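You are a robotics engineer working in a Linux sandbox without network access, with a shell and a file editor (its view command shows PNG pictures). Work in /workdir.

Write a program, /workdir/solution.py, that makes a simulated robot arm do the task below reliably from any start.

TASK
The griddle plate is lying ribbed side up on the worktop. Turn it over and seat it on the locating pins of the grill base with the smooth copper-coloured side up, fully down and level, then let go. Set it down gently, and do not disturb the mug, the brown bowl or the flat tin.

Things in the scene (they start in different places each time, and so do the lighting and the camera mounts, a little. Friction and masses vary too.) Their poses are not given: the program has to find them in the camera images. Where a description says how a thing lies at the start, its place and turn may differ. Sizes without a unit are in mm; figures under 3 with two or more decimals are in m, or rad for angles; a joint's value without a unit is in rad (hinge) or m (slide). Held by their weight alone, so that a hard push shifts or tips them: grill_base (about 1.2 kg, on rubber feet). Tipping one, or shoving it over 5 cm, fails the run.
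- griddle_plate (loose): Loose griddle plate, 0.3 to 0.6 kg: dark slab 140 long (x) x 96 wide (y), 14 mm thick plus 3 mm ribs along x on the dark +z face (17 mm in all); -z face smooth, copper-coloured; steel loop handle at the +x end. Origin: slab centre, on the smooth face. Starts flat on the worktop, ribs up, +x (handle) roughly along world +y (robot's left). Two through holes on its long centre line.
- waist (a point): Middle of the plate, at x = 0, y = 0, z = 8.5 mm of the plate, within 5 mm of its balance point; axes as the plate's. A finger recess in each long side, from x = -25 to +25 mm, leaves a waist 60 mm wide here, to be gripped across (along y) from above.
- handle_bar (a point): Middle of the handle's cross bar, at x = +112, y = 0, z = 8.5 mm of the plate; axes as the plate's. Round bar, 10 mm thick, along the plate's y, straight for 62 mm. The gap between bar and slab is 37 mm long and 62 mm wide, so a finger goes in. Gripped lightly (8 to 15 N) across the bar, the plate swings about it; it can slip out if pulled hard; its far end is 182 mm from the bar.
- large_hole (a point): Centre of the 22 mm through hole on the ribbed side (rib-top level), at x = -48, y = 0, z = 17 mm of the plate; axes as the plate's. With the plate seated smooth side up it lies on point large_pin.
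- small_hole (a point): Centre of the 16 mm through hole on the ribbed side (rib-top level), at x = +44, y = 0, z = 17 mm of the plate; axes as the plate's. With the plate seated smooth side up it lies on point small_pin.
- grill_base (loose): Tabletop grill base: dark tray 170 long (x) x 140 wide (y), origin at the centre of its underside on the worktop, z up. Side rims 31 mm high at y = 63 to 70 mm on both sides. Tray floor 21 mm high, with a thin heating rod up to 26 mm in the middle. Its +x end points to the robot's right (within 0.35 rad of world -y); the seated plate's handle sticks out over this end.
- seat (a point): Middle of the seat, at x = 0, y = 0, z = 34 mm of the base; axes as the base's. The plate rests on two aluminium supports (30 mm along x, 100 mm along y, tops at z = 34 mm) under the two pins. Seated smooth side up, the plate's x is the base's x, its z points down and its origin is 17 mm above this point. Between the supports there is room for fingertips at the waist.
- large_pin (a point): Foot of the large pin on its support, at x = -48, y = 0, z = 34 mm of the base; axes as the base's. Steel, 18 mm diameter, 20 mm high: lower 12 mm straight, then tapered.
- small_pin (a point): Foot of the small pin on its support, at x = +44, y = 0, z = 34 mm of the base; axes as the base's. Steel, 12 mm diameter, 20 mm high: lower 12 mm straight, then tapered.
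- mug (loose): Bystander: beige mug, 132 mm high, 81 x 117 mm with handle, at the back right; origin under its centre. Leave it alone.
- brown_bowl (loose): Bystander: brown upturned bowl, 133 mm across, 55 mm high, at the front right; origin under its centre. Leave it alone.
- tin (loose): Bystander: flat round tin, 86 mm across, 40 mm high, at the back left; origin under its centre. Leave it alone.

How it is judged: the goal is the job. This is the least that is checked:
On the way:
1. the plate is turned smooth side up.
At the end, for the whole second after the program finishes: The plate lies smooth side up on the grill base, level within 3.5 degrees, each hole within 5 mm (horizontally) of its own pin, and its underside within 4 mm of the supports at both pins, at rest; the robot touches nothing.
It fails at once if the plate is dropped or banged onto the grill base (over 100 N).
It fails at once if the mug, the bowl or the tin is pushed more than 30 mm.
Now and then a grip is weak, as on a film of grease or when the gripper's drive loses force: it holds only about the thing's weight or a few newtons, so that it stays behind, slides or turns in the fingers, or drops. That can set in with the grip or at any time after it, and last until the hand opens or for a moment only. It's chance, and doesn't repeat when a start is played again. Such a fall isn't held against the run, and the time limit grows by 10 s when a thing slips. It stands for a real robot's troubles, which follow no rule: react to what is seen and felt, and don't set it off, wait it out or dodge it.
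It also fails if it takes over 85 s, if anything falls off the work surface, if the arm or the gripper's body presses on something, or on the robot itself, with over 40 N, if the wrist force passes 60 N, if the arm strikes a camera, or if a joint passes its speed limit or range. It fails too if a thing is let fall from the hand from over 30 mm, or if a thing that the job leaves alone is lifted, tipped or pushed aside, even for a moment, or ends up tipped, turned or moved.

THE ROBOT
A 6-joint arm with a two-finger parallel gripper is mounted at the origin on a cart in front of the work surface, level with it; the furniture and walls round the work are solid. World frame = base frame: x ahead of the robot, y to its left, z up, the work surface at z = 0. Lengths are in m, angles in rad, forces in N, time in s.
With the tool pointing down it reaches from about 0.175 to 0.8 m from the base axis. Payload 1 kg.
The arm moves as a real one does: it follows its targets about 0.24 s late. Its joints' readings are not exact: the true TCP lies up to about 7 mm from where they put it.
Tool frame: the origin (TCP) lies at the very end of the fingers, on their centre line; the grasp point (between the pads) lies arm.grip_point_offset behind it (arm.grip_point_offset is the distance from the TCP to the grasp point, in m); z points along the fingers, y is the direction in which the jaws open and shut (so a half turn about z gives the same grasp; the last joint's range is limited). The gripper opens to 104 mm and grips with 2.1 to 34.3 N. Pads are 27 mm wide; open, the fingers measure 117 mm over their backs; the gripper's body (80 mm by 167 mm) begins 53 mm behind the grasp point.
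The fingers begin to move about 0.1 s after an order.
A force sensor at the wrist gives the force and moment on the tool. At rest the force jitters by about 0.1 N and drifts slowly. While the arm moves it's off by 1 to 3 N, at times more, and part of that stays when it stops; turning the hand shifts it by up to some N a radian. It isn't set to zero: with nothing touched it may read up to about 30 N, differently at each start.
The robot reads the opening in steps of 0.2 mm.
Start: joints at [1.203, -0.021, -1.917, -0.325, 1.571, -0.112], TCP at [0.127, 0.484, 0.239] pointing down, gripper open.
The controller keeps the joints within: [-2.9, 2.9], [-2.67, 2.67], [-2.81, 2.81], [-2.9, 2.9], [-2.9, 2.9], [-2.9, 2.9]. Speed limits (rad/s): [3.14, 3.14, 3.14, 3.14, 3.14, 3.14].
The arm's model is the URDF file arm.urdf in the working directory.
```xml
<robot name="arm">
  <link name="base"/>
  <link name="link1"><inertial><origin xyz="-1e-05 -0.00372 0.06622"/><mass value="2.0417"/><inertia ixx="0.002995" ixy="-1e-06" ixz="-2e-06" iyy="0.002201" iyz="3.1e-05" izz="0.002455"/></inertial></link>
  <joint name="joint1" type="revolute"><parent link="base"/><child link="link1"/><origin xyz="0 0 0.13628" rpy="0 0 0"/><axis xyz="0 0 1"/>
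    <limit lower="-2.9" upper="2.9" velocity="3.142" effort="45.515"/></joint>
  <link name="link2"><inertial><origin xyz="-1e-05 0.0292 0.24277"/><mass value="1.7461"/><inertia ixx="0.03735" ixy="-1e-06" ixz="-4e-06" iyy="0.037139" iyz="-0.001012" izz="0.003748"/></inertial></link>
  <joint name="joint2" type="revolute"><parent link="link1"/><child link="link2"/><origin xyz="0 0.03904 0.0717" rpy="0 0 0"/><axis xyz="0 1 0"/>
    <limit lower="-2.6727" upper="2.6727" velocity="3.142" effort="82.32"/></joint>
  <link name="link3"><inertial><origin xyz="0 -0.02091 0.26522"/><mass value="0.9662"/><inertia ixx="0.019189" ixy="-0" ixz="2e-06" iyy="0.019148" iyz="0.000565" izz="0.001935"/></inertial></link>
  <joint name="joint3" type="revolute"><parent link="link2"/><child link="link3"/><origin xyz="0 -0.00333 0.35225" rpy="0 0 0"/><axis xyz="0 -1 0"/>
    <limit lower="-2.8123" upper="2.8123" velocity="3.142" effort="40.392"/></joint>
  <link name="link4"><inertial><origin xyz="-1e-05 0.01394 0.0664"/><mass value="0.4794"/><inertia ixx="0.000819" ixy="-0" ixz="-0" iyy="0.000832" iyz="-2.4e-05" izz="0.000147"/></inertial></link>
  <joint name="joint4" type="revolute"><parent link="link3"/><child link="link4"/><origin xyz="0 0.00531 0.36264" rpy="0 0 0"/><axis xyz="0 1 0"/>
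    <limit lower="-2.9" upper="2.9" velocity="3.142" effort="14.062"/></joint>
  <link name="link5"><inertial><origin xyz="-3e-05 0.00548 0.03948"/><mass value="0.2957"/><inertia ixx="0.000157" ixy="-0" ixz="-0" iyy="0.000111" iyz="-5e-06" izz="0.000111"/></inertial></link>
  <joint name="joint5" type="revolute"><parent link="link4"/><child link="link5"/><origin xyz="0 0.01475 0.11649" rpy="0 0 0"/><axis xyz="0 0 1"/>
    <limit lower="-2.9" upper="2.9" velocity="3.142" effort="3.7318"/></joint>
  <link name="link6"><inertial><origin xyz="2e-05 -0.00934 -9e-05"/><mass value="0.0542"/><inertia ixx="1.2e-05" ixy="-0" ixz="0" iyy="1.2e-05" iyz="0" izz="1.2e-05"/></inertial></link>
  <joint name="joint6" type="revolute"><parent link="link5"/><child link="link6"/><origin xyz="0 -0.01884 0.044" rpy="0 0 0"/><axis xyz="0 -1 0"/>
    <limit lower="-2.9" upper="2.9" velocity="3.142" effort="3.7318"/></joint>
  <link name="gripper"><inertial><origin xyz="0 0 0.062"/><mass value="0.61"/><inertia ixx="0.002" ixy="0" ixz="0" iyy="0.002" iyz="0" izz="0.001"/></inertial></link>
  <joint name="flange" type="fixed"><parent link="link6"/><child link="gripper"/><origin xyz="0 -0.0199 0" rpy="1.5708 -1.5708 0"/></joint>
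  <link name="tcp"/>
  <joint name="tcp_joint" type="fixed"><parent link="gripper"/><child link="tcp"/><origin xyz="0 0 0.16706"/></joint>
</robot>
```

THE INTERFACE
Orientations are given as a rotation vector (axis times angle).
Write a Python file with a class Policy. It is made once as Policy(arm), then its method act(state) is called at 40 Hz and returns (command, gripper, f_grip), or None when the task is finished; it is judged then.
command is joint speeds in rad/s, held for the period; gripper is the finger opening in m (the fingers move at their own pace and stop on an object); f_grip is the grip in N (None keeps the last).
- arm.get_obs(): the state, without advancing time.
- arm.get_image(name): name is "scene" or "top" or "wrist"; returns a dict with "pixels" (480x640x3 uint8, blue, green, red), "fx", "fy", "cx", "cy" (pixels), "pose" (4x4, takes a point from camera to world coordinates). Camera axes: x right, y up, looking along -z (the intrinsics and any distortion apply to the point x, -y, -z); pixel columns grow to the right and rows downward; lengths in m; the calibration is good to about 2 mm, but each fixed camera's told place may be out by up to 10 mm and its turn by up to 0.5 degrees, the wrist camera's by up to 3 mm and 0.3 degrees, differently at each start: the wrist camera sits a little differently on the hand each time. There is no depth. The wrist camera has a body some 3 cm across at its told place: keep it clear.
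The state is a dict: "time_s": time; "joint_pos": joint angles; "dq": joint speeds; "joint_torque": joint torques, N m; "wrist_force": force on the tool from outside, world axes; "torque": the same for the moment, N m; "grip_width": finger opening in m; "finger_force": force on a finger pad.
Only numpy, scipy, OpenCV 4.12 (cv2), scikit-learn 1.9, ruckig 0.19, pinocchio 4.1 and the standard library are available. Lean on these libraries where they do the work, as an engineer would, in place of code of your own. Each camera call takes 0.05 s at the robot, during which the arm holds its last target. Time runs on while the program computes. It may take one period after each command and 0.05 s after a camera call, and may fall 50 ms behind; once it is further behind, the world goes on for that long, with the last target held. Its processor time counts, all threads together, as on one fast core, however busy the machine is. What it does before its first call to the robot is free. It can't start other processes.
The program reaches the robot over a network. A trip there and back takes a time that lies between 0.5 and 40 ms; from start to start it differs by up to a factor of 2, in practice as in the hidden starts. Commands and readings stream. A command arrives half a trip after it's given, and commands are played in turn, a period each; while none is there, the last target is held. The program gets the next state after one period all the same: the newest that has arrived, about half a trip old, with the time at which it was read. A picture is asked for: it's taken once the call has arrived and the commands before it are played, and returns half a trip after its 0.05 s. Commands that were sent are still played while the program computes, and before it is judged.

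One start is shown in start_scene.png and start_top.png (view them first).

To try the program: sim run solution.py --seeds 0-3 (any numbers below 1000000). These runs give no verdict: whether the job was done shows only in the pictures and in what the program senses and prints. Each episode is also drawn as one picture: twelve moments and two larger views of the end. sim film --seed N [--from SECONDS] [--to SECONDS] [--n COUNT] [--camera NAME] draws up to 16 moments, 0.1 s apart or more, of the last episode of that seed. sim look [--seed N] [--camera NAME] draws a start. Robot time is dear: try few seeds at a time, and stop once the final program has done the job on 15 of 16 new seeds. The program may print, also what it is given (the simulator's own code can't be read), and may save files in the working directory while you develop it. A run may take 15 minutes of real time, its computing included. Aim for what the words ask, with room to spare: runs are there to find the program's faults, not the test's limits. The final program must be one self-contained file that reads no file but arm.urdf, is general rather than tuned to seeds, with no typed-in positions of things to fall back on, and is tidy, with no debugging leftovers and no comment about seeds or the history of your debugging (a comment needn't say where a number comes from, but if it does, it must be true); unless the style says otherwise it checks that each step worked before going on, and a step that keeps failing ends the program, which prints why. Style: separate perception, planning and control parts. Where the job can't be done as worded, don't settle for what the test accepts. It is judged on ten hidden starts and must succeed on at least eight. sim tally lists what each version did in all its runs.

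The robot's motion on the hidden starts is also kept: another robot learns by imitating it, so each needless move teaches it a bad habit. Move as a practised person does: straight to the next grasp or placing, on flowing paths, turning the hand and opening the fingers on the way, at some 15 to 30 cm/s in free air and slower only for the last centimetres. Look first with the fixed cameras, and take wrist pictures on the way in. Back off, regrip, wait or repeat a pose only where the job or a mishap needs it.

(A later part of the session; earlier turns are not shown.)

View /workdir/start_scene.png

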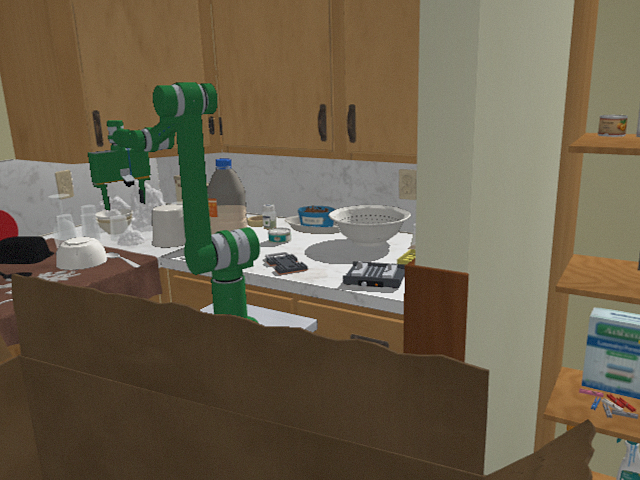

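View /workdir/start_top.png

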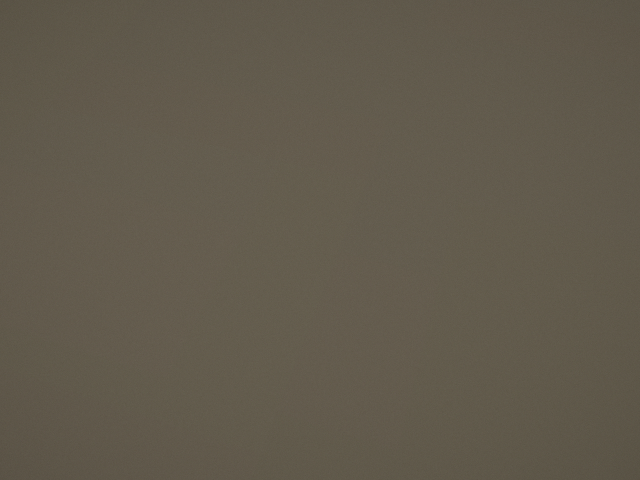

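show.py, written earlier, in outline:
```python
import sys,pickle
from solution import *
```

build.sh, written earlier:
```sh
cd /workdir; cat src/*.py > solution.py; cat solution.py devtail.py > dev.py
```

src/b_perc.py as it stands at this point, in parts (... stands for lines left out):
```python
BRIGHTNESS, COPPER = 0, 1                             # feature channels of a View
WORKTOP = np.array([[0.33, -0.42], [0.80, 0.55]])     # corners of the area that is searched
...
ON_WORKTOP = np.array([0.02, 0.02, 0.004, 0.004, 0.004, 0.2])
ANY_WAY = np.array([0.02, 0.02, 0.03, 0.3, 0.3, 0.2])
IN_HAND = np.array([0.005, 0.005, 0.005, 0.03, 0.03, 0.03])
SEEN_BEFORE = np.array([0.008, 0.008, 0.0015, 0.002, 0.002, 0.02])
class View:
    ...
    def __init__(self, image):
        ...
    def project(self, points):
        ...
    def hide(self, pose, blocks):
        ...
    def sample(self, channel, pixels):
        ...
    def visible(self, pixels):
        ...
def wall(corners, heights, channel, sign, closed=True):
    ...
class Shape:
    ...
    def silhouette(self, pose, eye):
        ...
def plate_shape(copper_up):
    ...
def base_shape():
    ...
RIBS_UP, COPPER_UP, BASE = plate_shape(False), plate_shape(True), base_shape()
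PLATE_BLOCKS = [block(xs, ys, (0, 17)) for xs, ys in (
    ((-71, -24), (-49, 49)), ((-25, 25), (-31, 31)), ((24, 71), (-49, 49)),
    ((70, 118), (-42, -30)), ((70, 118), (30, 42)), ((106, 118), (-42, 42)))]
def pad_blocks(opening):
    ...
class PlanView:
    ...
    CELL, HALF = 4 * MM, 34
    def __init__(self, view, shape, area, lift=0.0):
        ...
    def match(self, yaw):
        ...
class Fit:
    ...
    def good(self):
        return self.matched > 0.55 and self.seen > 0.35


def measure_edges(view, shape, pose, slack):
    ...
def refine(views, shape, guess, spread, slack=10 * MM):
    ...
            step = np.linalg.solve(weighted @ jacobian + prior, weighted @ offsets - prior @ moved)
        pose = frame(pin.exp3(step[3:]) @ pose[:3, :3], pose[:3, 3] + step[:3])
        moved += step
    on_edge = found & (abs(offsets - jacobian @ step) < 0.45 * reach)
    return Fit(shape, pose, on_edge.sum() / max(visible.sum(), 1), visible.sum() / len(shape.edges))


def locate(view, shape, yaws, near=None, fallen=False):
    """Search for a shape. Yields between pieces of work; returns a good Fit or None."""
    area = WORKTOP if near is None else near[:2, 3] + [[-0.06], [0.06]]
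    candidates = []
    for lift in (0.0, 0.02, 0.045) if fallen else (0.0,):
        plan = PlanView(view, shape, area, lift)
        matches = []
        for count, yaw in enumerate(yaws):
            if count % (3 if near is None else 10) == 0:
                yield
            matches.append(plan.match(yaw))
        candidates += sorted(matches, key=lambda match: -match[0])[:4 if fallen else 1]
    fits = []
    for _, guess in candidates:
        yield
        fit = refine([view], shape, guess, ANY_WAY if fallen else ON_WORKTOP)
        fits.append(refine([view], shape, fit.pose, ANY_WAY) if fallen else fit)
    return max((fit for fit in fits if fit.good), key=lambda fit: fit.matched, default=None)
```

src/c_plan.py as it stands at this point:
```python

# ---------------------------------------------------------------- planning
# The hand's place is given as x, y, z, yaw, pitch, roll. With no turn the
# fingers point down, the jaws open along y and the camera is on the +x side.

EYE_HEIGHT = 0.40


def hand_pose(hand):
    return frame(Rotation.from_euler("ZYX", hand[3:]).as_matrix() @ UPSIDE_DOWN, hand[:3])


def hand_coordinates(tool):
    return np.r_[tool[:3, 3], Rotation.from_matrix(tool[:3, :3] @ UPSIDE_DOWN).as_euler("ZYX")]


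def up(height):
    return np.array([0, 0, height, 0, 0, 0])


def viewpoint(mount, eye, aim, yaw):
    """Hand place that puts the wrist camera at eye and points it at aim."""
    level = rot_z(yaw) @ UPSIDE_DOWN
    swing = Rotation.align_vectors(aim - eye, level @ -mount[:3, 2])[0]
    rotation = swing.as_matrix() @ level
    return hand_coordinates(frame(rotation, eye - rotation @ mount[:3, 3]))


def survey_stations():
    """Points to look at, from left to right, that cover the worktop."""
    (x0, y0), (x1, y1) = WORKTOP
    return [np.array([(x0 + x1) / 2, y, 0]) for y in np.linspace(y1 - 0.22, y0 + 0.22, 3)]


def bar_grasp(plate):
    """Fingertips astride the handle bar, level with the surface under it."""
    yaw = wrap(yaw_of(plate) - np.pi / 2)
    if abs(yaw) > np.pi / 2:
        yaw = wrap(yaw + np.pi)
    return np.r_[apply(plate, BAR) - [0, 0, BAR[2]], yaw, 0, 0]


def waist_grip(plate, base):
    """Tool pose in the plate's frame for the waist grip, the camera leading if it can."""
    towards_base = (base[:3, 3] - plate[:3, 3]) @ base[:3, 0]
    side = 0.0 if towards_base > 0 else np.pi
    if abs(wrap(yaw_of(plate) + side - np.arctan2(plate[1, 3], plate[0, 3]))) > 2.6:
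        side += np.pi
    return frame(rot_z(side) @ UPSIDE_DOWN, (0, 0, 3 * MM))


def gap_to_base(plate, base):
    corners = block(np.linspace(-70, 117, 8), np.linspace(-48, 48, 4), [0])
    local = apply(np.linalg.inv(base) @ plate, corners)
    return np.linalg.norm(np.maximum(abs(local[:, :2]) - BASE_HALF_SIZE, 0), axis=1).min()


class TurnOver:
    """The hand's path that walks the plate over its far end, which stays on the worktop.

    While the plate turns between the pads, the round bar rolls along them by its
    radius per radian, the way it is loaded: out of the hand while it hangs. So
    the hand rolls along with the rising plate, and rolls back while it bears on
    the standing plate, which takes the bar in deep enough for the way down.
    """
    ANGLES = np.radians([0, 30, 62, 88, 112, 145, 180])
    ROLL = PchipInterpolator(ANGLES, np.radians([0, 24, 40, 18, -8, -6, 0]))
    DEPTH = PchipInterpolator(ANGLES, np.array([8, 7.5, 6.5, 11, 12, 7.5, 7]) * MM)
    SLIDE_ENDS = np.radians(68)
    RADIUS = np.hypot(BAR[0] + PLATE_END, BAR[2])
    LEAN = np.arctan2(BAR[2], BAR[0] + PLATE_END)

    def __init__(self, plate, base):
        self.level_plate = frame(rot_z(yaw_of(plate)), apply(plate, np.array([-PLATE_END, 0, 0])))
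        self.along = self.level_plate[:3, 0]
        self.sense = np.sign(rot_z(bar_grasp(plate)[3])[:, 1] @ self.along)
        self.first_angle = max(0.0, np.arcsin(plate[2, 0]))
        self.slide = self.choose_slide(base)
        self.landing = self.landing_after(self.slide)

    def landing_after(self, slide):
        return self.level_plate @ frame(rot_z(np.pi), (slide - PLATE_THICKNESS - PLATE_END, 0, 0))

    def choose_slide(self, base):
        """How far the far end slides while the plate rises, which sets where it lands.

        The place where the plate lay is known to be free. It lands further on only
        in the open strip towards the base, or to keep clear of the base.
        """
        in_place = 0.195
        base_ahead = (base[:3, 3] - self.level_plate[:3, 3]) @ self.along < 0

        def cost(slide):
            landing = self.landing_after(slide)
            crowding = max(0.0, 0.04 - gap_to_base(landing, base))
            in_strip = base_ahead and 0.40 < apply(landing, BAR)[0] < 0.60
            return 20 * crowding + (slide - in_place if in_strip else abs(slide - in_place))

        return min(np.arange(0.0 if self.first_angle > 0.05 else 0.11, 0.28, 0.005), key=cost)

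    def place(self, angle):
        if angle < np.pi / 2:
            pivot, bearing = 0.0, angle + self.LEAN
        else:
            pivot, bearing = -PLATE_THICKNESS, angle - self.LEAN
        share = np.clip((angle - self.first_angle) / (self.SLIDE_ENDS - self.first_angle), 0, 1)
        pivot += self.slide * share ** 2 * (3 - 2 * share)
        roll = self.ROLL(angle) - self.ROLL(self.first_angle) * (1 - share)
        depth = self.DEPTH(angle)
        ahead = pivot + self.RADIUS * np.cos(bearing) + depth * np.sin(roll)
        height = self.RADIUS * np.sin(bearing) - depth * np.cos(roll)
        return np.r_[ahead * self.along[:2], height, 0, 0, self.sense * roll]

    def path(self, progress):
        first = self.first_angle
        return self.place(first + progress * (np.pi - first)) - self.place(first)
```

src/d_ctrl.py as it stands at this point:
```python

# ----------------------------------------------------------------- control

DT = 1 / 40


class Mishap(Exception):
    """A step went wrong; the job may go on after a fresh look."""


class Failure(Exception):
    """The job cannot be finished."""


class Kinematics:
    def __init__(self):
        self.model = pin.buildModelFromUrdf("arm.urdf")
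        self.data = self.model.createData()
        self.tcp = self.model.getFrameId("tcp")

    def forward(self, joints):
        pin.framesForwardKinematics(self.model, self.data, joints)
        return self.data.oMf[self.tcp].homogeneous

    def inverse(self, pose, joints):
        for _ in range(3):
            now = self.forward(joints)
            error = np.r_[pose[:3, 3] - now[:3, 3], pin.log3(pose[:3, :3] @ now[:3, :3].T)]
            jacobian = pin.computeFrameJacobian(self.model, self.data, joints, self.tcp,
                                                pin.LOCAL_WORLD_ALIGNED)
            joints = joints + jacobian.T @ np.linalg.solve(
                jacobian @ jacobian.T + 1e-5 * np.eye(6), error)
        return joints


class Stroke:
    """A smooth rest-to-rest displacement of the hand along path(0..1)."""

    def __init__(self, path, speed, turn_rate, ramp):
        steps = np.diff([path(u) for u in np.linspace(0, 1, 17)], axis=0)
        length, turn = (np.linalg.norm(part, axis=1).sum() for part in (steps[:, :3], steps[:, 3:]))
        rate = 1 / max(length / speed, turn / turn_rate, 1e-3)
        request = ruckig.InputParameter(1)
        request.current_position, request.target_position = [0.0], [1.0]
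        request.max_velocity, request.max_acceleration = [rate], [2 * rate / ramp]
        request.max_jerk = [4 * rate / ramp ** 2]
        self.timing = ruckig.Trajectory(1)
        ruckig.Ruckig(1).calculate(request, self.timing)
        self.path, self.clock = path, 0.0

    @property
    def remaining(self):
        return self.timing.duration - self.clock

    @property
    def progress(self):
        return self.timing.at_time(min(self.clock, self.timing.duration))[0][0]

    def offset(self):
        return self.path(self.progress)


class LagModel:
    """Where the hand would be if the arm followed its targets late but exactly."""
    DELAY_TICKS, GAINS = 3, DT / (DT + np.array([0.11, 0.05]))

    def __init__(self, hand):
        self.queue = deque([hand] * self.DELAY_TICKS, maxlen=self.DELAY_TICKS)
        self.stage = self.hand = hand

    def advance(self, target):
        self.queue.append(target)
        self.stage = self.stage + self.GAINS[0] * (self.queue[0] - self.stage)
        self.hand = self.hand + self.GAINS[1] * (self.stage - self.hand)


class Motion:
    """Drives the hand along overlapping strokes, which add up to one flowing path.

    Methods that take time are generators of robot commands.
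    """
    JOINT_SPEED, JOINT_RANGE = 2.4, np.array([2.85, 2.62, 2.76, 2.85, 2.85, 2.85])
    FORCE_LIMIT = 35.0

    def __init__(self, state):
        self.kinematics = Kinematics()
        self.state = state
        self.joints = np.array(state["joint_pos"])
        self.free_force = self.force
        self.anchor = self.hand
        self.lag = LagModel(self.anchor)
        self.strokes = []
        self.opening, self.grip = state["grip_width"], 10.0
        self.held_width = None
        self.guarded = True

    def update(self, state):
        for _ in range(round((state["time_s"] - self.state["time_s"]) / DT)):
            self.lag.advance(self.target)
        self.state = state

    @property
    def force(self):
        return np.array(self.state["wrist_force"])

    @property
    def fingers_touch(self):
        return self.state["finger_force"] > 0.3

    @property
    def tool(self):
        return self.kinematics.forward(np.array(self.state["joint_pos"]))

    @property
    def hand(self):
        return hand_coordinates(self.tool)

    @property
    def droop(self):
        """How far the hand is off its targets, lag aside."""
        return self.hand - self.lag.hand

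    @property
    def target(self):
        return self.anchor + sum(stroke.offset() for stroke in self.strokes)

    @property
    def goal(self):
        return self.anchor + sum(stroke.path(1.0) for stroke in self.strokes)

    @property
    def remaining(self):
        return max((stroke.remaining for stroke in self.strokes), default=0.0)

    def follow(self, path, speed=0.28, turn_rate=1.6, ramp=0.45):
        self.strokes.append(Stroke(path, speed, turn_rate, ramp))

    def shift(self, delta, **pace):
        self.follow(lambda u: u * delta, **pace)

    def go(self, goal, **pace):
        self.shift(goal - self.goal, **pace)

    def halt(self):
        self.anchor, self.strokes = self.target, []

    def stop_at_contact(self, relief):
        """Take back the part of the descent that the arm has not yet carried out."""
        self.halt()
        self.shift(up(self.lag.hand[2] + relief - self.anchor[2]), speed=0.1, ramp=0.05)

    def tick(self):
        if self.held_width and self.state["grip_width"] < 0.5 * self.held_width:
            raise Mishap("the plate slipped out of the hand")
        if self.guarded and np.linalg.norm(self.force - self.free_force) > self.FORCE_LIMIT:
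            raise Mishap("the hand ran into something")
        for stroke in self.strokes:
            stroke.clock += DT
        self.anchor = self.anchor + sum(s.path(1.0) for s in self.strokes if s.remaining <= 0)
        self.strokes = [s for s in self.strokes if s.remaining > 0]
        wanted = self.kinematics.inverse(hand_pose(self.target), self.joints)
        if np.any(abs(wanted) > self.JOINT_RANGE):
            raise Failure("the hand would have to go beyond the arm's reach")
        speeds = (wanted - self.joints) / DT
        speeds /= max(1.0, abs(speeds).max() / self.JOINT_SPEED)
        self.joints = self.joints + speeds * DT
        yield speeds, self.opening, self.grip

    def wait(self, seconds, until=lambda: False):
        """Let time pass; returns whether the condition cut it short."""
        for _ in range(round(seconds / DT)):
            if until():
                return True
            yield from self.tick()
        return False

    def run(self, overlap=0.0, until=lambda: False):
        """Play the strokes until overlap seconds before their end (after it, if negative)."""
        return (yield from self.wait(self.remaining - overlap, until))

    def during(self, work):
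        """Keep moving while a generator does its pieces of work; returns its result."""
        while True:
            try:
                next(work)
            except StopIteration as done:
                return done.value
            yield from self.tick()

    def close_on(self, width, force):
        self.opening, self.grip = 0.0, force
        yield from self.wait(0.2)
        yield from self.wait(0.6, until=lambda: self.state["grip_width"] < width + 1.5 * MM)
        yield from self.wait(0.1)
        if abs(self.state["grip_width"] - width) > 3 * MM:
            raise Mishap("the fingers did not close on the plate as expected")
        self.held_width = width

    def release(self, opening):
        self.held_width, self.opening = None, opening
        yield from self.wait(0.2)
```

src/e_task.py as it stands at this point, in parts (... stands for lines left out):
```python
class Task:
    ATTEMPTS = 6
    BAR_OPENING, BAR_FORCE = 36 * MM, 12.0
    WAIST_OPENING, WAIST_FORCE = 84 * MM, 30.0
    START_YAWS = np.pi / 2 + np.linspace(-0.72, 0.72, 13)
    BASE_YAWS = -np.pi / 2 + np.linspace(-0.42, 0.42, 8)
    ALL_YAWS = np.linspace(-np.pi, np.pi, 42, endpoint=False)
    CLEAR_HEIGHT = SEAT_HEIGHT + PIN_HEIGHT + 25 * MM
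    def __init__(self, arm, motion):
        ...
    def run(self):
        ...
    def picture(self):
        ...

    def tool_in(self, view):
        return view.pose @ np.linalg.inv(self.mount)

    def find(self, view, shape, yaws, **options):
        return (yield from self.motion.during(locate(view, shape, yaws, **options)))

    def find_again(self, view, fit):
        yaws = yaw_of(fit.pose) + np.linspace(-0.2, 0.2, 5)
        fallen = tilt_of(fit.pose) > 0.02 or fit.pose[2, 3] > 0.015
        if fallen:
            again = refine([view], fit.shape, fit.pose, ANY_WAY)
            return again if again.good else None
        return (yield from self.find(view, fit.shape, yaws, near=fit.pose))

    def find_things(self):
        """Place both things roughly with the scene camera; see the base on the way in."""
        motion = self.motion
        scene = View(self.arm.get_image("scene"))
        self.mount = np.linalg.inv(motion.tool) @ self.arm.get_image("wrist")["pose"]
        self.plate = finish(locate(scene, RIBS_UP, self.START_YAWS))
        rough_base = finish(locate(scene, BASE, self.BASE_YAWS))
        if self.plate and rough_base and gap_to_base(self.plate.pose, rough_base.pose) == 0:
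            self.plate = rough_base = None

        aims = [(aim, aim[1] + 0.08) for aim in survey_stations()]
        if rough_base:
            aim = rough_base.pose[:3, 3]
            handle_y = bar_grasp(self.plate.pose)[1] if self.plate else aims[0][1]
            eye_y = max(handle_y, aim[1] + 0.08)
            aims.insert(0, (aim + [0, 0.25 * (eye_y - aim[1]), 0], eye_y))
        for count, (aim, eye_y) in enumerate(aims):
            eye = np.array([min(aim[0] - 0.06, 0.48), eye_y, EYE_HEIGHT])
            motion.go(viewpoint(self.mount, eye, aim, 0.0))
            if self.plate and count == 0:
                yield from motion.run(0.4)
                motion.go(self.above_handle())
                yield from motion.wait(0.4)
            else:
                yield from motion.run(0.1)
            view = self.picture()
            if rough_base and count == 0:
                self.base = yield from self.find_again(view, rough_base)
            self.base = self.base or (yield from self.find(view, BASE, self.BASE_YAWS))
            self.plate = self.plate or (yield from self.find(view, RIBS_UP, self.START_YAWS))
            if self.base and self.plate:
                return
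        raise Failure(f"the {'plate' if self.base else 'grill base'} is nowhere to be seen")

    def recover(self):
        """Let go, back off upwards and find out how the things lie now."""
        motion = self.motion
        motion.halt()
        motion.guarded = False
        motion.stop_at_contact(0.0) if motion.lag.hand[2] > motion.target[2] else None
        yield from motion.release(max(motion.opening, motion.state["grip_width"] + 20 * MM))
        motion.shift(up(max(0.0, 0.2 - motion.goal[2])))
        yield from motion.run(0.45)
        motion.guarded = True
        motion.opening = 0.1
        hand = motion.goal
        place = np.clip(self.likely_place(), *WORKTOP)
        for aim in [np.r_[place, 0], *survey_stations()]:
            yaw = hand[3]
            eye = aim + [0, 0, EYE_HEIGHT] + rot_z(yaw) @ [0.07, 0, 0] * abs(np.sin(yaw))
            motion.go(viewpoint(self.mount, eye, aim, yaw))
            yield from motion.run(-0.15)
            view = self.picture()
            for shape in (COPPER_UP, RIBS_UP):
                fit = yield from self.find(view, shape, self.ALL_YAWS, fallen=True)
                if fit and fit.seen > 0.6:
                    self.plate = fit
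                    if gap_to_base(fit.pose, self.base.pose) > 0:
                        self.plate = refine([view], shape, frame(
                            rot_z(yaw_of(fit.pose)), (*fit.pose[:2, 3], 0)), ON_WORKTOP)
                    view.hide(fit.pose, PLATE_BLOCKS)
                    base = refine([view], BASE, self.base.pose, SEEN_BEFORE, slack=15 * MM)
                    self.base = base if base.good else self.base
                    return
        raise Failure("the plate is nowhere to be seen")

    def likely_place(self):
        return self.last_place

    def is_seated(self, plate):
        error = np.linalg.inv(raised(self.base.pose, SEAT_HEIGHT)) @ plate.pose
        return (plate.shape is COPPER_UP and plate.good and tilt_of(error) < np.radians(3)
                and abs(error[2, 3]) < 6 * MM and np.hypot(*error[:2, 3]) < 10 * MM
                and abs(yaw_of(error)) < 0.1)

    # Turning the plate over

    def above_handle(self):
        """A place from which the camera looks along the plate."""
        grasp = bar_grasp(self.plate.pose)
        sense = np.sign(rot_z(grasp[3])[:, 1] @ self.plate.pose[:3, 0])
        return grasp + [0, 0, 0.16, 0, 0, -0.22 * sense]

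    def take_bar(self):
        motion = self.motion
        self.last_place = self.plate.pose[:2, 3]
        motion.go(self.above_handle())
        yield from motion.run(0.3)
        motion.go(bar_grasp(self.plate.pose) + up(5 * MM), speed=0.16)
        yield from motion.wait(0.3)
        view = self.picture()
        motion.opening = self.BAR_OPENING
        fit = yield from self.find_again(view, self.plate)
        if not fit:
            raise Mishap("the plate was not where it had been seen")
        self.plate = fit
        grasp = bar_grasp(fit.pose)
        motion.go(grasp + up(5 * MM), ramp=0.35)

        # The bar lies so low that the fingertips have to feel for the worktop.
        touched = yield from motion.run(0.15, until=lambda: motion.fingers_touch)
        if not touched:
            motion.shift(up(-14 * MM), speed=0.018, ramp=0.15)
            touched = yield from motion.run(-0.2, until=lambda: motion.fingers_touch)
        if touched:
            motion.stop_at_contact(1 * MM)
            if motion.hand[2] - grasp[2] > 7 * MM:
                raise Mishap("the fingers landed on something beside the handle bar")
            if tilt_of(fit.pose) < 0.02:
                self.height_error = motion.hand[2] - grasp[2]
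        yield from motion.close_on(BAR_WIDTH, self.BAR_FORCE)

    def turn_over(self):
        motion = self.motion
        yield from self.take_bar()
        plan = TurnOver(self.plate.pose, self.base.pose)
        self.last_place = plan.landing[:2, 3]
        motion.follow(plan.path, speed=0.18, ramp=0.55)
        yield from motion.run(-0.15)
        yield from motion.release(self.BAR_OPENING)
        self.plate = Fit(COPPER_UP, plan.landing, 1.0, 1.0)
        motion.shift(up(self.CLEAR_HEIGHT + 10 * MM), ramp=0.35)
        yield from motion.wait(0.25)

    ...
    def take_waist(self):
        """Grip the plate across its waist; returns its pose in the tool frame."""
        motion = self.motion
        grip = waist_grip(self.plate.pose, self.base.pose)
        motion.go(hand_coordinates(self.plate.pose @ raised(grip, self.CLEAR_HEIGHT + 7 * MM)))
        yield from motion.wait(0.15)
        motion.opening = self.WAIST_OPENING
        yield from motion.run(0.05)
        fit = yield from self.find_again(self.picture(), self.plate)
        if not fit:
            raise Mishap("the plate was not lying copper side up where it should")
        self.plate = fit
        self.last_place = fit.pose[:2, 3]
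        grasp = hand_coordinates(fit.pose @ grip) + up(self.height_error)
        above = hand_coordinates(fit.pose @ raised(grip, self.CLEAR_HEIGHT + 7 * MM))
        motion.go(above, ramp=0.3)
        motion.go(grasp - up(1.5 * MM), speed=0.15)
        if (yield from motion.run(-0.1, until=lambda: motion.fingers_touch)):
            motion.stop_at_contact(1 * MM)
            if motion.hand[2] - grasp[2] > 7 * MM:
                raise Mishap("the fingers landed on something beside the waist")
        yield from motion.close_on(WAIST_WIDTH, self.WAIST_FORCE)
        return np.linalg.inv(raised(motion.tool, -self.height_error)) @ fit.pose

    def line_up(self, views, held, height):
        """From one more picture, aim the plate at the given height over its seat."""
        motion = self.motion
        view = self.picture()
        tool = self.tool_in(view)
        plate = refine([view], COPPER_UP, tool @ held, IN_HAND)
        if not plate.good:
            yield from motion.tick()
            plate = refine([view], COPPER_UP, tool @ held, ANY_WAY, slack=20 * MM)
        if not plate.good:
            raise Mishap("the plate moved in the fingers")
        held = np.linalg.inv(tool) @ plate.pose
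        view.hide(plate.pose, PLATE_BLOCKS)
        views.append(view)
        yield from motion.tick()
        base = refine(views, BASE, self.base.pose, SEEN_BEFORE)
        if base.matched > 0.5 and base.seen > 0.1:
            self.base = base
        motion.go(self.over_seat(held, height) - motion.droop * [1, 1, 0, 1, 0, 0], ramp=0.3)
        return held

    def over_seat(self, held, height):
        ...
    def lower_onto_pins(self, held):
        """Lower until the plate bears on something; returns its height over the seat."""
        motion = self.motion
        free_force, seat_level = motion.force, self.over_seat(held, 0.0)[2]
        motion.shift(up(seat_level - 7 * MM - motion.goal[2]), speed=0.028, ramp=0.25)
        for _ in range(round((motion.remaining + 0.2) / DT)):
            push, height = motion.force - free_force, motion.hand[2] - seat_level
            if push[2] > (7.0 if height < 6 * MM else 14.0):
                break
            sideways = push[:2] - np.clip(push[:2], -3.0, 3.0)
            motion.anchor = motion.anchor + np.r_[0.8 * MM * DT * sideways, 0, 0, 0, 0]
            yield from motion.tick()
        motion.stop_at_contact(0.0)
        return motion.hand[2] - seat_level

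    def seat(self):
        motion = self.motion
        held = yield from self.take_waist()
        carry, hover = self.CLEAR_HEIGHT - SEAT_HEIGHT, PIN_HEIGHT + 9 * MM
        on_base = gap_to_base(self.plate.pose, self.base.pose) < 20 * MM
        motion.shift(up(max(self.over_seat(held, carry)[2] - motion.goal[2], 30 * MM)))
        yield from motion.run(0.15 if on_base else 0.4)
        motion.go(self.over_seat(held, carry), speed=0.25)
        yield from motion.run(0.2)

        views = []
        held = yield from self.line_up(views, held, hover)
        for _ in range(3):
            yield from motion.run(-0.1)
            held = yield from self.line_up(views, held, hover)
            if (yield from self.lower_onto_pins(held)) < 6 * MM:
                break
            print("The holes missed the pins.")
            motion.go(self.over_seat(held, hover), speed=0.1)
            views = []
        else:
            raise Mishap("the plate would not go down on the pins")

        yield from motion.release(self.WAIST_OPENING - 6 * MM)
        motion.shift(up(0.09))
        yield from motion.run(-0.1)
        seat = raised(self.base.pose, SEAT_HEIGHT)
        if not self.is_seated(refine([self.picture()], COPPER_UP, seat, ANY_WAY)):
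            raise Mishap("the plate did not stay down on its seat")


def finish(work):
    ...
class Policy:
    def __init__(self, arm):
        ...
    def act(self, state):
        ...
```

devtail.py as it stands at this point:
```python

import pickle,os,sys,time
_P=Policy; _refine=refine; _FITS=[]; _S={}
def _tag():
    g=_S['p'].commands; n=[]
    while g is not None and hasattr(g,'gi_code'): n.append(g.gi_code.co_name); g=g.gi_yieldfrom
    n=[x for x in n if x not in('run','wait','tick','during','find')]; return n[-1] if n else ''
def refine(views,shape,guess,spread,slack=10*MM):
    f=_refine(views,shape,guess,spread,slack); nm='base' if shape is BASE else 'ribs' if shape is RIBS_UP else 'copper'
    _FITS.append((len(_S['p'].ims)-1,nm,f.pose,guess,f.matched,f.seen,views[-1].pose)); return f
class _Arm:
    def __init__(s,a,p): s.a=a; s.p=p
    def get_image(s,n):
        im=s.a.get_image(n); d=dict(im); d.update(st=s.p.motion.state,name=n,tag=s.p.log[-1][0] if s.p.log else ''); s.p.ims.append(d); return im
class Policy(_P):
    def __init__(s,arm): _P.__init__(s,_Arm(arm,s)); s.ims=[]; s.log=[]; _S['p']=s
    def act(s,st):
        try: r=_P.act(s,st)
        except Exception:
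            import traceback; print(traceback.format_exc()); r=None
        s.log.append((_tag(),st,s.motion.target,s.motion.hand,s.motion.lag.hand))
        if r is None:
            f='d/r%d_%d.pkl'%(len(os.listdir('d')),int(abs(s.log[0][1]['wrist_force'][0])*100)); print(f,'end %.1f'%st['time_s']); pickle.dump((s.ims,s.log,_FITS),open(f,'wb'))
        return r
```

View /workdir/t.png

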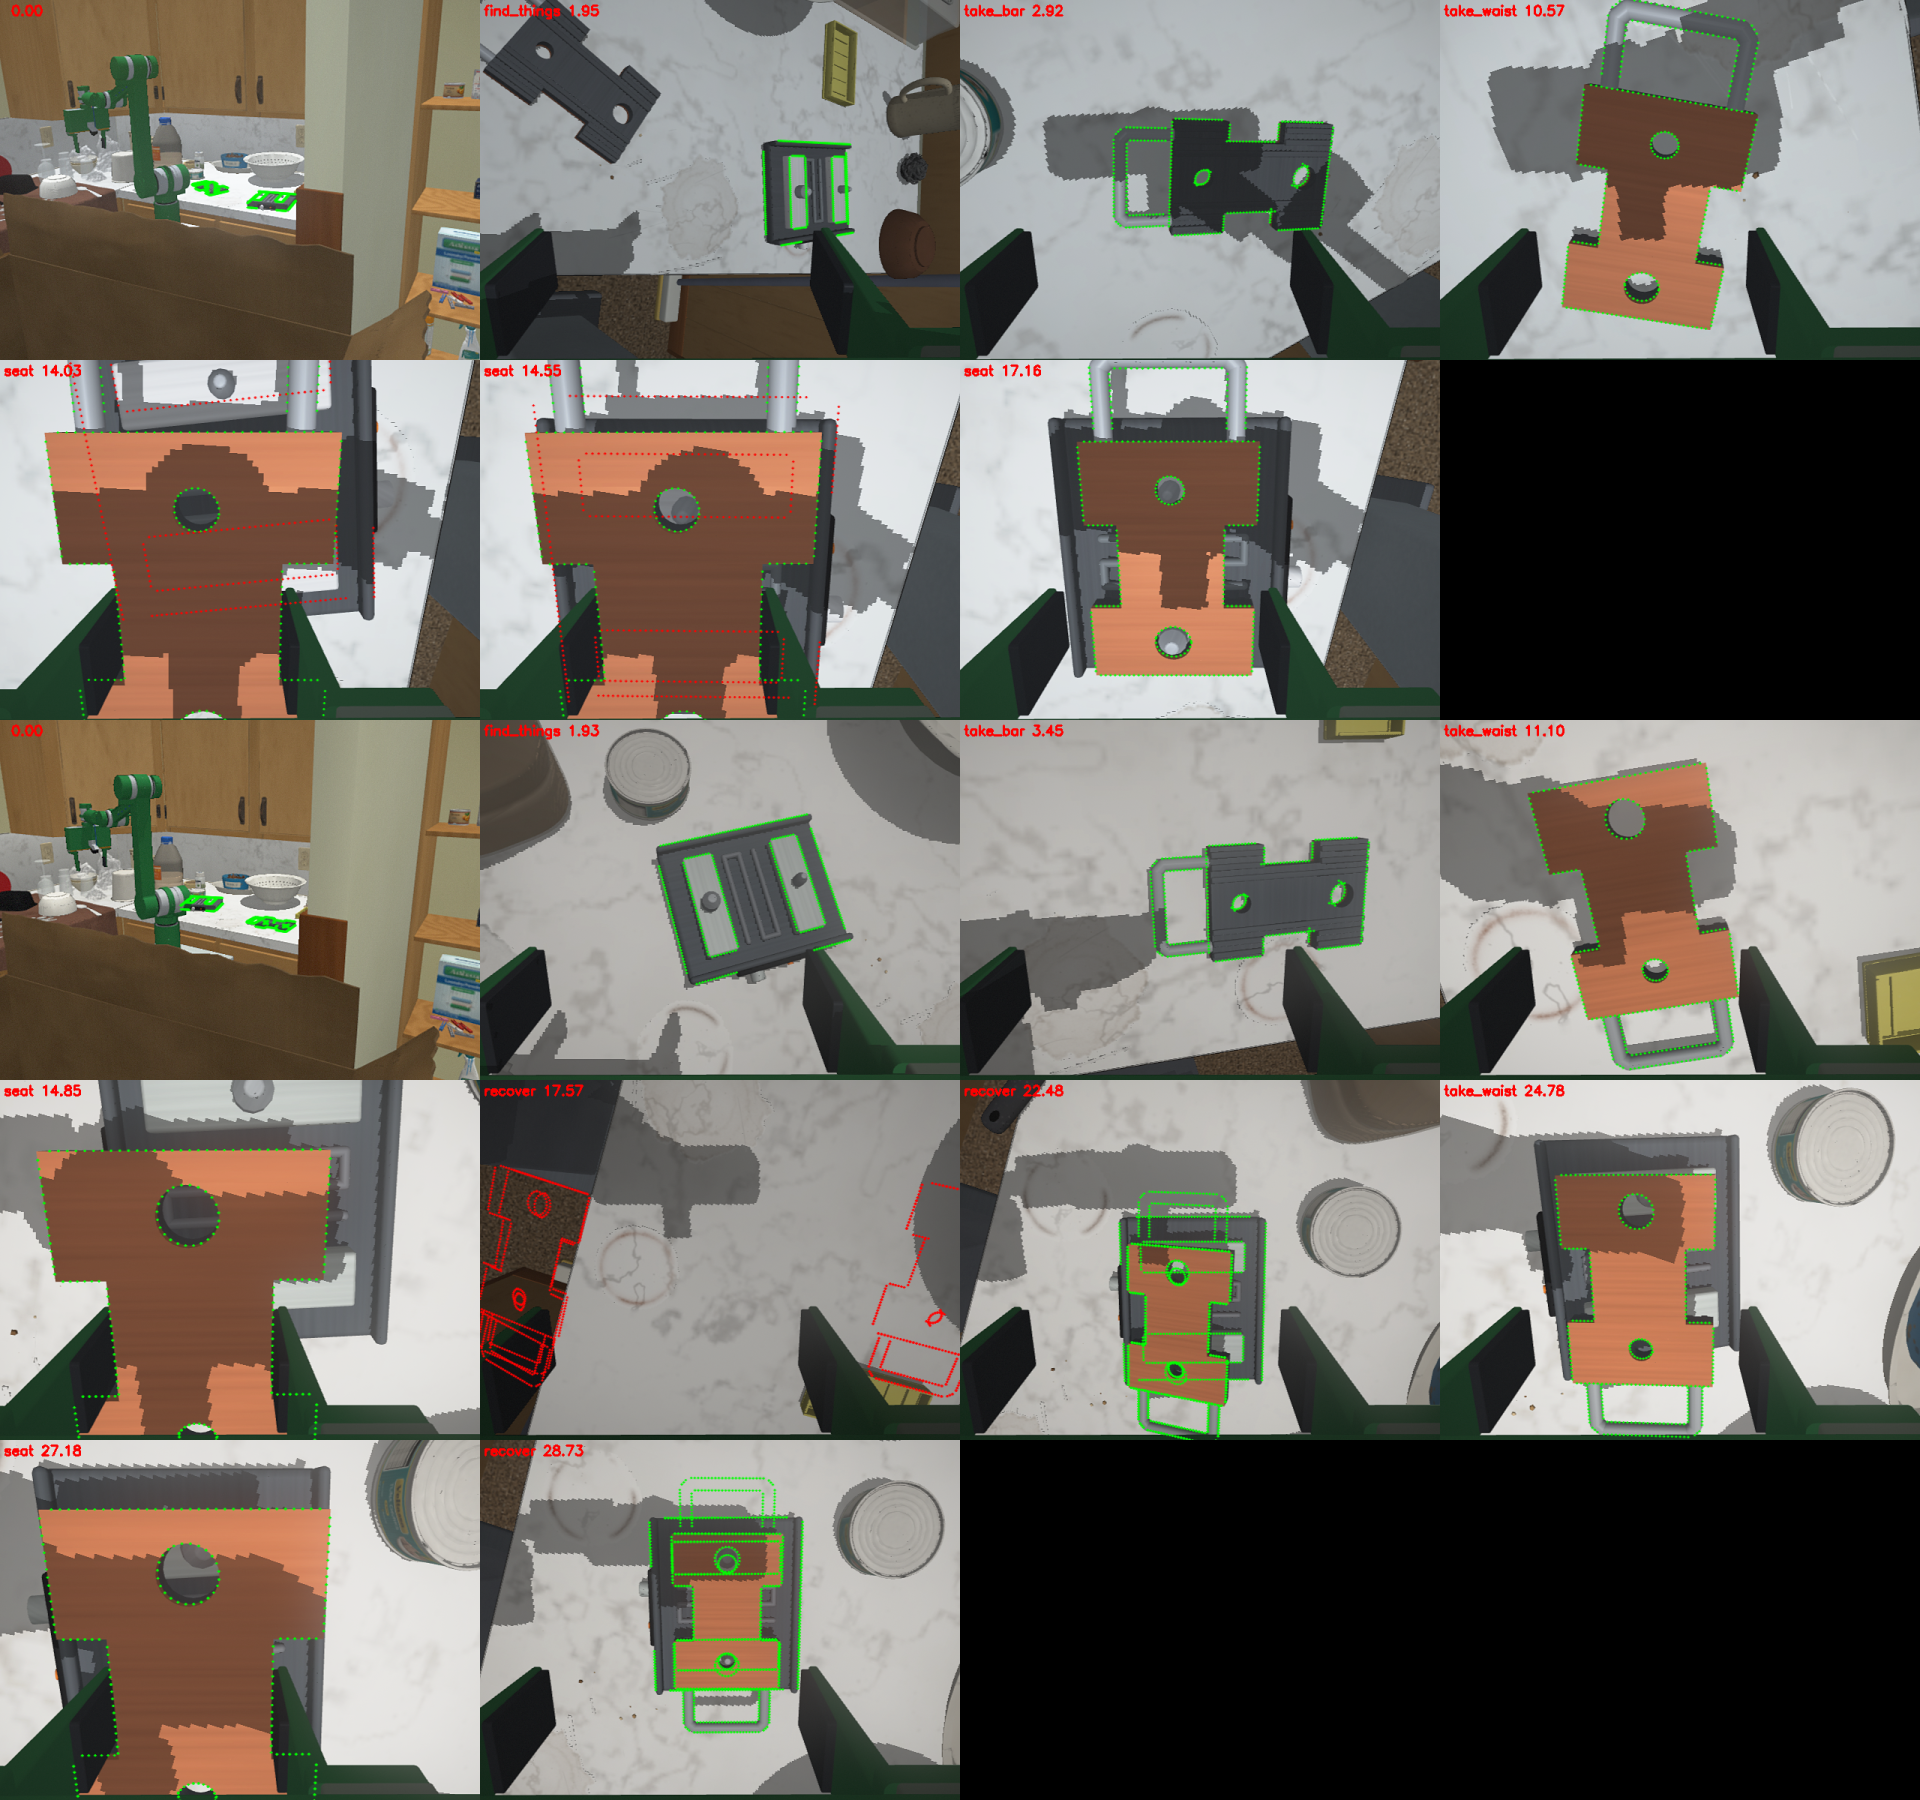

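```bash
cd /workdir; cat > td.py <<'E'
from show import *
def depths(I,mount,pics=None):
  for im in I:
    if im['tag'] not in('grip','flip','turn_over'): continue
    v=View(im); tool=v.pose@np.linalg.inv(mount); v.hide(tool,pad_blocks(.01)); best=None
    for ang in np.arange(0,200,6):
      for d in (4,10):
        # plate frame in tool: x to -y(tool), z to -z(tool) at ang 0
        R=np.array([[0,-1,0],[-1,0,0],[0,0,-1.]]).T@pin.exp3(np.array([0,-np.radians(ang),0])); sh=RIBS_UP
        if ang>90: R=R@UPSIDE_DOWN; sh=COPPER_UP
        T=tool@frame(R,np.array([0,0,-d*MM])-R@BAR)
        f=refine([v],sh,T,np.array([.005,.005,.005,.05,.05,.05]),slack=.006)
        if best is None or f.matched*f.seen>best.matched*best.seen: best=f
    H=np.linalg.inv(tool)@best.pose
    print('%.2f'%im['st']['time_s'],'bar in tool',apply(H,BAR)*1e3,'angle %.0f'%np.degrees(np.arctan2(best.pose[2,0],best.pose[:2,0]@-tool[:2,1]/np.linalg.norm(tool[:2,1]))),'m %.2f %.2f'%(best.matched,best.seen),'end',apply(best.pose,np.array([-.07,0,0]))*1e3)
if __name__=='__main__':
  I,L=pickle.load(open(sys.argv[1],'rb'))[:2]
  mount=np.array([[-0.0004,0.961,0.2764,0.0728],[1,0.0005,-0.0005,0.0168],[-0.0006,0.2764,-0.961,-0.1467],[0,0,0,1]])
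  depths(I,mount)
E
python3 td.py d/e4.pkl; python3 td.py d/e3.pkl | head -7
```

```text
5.80 bar in tool [-2.3  0.9 -9.0] angle 0 m 0.83 0.37 end [509.6 140.3  -4.1]
7.08 bar in tool [-2.6  0.9 -7.8] angle 33 m 0.73 0.43 end [561.2 263.7  -4.5]
7.65 bar in tool [-2.6  0.9 -6.4] angle 59 m 0.69 0.58 end [585.4 319.8  -5.1]
8.07 bar in tool [-2.6  1.0 -4.5] angle 75 m 0.57 0.84 end [588.6 321.9  -5.4]
8.55 bar in tool [ 0.6  0.8 -5.0] angle 95 m 0.29 0.61 end [589.1 320.2  -6.0]
9.08 bar in tool [-5.1  3.2 -7.2] angle 126 m 0.29 0.75 end [591.6 315.1  -1.1]
9.68 bar in tool [ -3.2   1.8 -13.6] angle 150 m 0.78 0.38 end [586.4 312.8  -1.2]
10.63 bar in tool [ 0.4 -1.0 -4.3] angle -168 m 0.43 0.25 end [589.8 311.3  34.1]
9.88 bar in tool [ 1.0 -2.0 -9.0] angle 2 m 0.79 0.41 end [ 500.2 -204.6   -7.4]
```

```bash
cd /workdir; python3 - <<'E'
def sub(f,*pairs):
    s=open(f).read()
    for a,b in pairs:
        if isinstance(a,tuple):
            i=s.index(a[0]); j=s.index(a[1],i) if a[1] else len(s); s=s[:i]+b+s[j:]
        else:
            assert s.count(a)==1,(f,a,s.count(a)); s=s.replace(a,b)
    open(f,'w').write(s)
open('ed.py','w').write('''
def sub(f,*pairs):
    s=open(f).read()
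    for a,b in pairs:
        if isinstance(a,tuple):
            i=s.index(a[0]); j=s.index(a[1],i) if a[1] else len(s); s=s[:i]+b+s[j:]
        else:
            assert s.count(a)==1,(f,a,s.count(a)); s=s.replace(a,b)
    open(f,'w').write(s)
''')
sub('src/b_perc.py',
('self.seen > 0.35','self.seen > 0.25'),
(('def locate(',None),'''def slide_onto_edges(views, shape, guess, extent=16 * MM):
    """The level shift of the guess that puts most of a half-hidden outline on edges."""
    steps = np.arange(-extent, extent + MM, 2 * MM)
    shifts = np.stack(np.meshgrid(steps, steps), axis=-1).reshape(-1, 2)
    votes = np.zeros(len(shifts))
    for view in views:
        points, normals = (part[::2] for part in shape.silhouette(guess, view.eye))
        pixels = view.project(points)
        outward = view.project(points + 1.3 * MM * normals) - pixels
        slopes = np.stack([view.project(points + MM * axis) - pixels for axis in np.eye(3)[:2]]) / MM
        moved = pixels + np.tensordot(shifts, slopes, 1)
        outside, inside = moved + outward, moved - outward
        step = view.sample(BRIGHTNESS, outside) - view.sample(BRIGHTNESS, inside)
        clear = view.visible(outside) & view.visible(inside)
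        votes += np.sum(clear * (np.clip(step * shape.edges[::2, 7], 0, 0.4) - 0.1), axis=1)
    return frame(position=(*shifts[votes.argmax()], 0)) @ guess


def around(point, distance):
    return np.clip(point[:2] + np.array([[-distance], [distance]]), *WORKTOP)


def locate(view, shape, yaws, area=WORKTOP, fallen=False):
    """Search for a shape. Yields between pieces of work; returns a good Fit or None.

    A fallen thing may lie askew on top of something.
    """
    guesses = []
    for lift in (0.0, 0.035) if fallen else (0.0,):
        plan = PlanView(view, shape, area, lift)
        matches = []
        for count, yaw in enumerate(yaws):
            if count % (3 if area is WORKTOP else 6) == 0:
                yield
            matches.append(plan.match(yaw))
        matches.sort(key=lambda match: -match[0])
        guesses += [pose for _, pose in matches[:2 if fallen else 1]]
    if fallen:
        guesses += [guess @ frame(rot_z(np.pi)) for guess in guesses]
    fits = []
    for guess in guesses:
        yield
        fit = refine([view], shape, guess, ANY_WAY if fallen else ON_WORKTOP)
        fits.append(refine([view], shape, fit.pose, ANY_WAY) if fallen else fit)
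    return max((fit for fit in fits if fit.good), key=lambda fit: fit.matched, default=None)


def lies_flat(pose):
    return tilt_of(pose) < np.radians(2.5) and pose[2, 3] < 15 * MM

'''))
sub('src/c_plan.py',
(('    ANGLES =','    SLIDE_ENDS'),'''    ANGLES = np.radians([0, 30, 66, 90, 114, 145, 180])
    ROLL = PchipInterpolator(ANGLES, np.radians([0, 24, 42, 18, -10, -8, 0]))
    DEPTH = PchipInterpolator(ANGLES, np.array([8, 7.5, 7, 10, 9, 5, 7]) * MM)
'''))
sub('src/d_ctrl.py',('DELAY_TICKS, GAINS = 3','DELAY_TICKS, GAINS = 4'),
('''        self.halt()
        self.shift(up(self.lag.hand[2] + relief - self.anchor[2]), speed=0.1, ramp=0.05)
''','''        self.halt()
        self.shift(up(max(0.0, self.lag.hand[2] + relief - self.anchor[2])), speed=0.1, ramp=0.05)
'''),
('''        if self.held_width and self.state["grip_width"] < 0.5 * self.held_width:
''','''        if self.held_width and self.state["grip_width"] < 0.5 * self.held_width:
            self.held_width = None
'''),
('''    def halt(self):
        self.anchor, self.strokes = self.target, []
''','''    def halt(self):
        self.anchor, self.strokes = self.target, []
'''))
sub('src/e_task.py',
(('    def find_again','    def find_things'),'''    def find_again(self, view, fit):
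        if not lies_flat(fit.pose):
            again = refine([view], fit.shape, fit.pose, ANY_WAY)
            return again if again.good else None
        yaws = yaw_of(fit.pose) + np.linspace(-0.2, 0.2, 5)
        return (yield from self.find(view, fit.shape, yaws, area=around(fit.pose[:, 3], 0.06)))

    def update_base(self, views):
        """Correct the base's pose from pictures in which the plate may hide most of it."""
        guess = slide_onto_edges(views, BASE, self.base.pose)
        yield from self.motion.tick()
        base = refine(views, BASE, guess, SEEN_BEFORE, slack=4 * MM)
        if base.matched > 0.5 and base.seen > 0.1:
            self.base = base

'''),
('eye_y = max(handle_y, aim[1] + 0.08)','eye_y = max(handle_y + 0.04, aim[1] + 0.08)'),
(('    def recover','    def is_seated'),'''    def recover(self):
        """Free the hand, back off upwards and find out how the things lie now."""
        motion = self.motion
        motion.guarded = False
        motion.stop_at_contact(0.0)
        if motion.held_width:
            yield from self.put_down()
        narrow = motion.state["grip_width"] < self.BAR_OPENING + 5 * MM
        yield from motion.release(self.BAR_OPENING if narrow else self.WAIST_OPENING)
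        motion.go(np.r_[motion.goal[:2], 0.25, motion.goal[3], 0, 0])
        yield from motion.run(0.45)
        motion.guarded, motion.opening = True, 0.1
        for aim in [None, *survey_stations()]:
            if aim is not None:
                motion.go(viewpoint(self.mount, aim + [-0.06, 0, EYE_HEIGHT], aim, 0.0))
            yield from motion.run(-0.1)
            view = self.picture()
            for shape in (COPPER_UP, RIBS_UP):
                fit = yield from self.find(view, shape, self.ALL_YAWS, fallen=True,
                                           area=around(motion.hand, 0.2))
                if fit and fit.matched > 0.65 and fit.seen > 0.6:
                    if lies_flat(fit.pose):
                        flat = frame(rot_z(yaw_of(fit.pose)), fit.pose[:3, 3])
                        fit = refine([view], shape, flat, ON_WORKTOP)
                    self.plate = fit
                    view.hide(fit.pose, PLATE_BLOCKS)
                    yield from self.update_base([view])
                    return
        raise Failure("the plate is nowhere to be seen")

    def put_down(self):
        """Lower the held plate straight down until it bears on something."""
        motion = self.motion
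        free_force = motion.force
        if free_force[2] - motion.free_force[2] > 10.0:
            return
        motion.shift(up(self.base.pose[2, 3] + self.height_error - motion.goal[2]), speed=0.04)
        try:
            yield from motion.run(-0.2, until=lambda: motion.force[2] - free_force[2] > 8.0)
        except Mishap:
            pass
        motion.stop_at_contact(0.0)

'''),
('        self.last_place = self.plate.pose[:2, 3]\n',''),
('        self.last_place = plan.landing[:2, 3]\n',''),
('        self.last_place = fit.pose[:2, 3]\n',''),
('if tilt_of(fit.pose) < 0.02:','if lies_flat(fit.pose):'),
('def line_up(self, views, held, height):\n        """From one more picture, aim the plate at the given height over its seat."""','def look_past_plate(self, views, held):\n        """Measure the held plate and the base in one picture; returns the new held pose."""'),
(('        base = refine(views, BASE, self.base.pose, SEEN_BEFORE)\n','        return held'),'        yield from self.update_base(views)\n'),
('push[2] > (7.0 if height < 6 * MM else 14.0)','push[2] > np.interp(height, [2 * MM, 8 * MM], [5.0, 14.0])'),
(('        held = yield from self.line_up(views, held, hover)\n        for','            if (yield from self.lower'),'''        held = yield from self.look_past_plate(views, held)
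        motion.go(self.over_seat(held, hover), ramp=0.3)
        for _ in range(3):
            yield from motion.run(-0.1)
            held = yield from self.look_past_plate(views, held)
            motion.go(self.over_seat(held, hover) - motion.droop * [1, 1, 0, 1, 0, 0], ramp=0.25)
'''))
sub('devtail.py',("        s.log.append(","""        if PEEK and _tag()=='turn_over' and s.motion.strokes and s.motion.held_width and s.motion.strokes[-1].progress>PEEK[0]: PEEK.pop(0); s.arm.get_image('wrist')
        s.log.append("""),("_P=Policy;","PEEK=[.41,.85]\n_P=Policy;"))
E
sh build.sh; sim run dev.py --seeds 0-3
```

```text
seed 0: ran (18.67 s, 0.06 s of it while the program computed)
  peaks (forces smoothed over 0.04 s; joint_speed as a share of its limit): {'wrist_N': 16.59, 'joint_speed': 0.57}
  printed:
    The plate is seated.
    d/r8_637.pkl end 17.3
seed 1: ran (19.46 s)
  peaks (forces smoothed over 0.04 s; joint_speed as a share of its limit): {'wrist_N': 22.12, 'joint_speed': 0.44}
  printed:
    The plate is seated.
    d/r7_186.pkl end 18.1
seed 2: ran (18.31 s)
  peaks (forces smoothed over 0.04 s; joint_speed as a share of its limit): {'wrist_N': 12.82, 'joint_speed': 0.57}
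  printed:
    The plate is seated.
    d/r10_47.pkl end 17.0
seed 3: ran (18.47 s, 0.06 s of it while the program computed)
  peaks (forces smoothed over 0.04 s; joint_speed as a share of its limit): {'wrist_N': 23.06, 'joint_speed': 0.46}
  printed:
    The plate is seated.
    d/r9_581.pkl end 17.1
seed 0 drawn, picture: /workdir/pics/film_11_0.png
seed 1 drawn, picture: /workdir/pics/film_11_1.png
seed 2 drawn, picture: /workdir/pics/film_11_2.png
seed 3 drawn, picture: /workdir/pics/film_11_3.png
4 run
```

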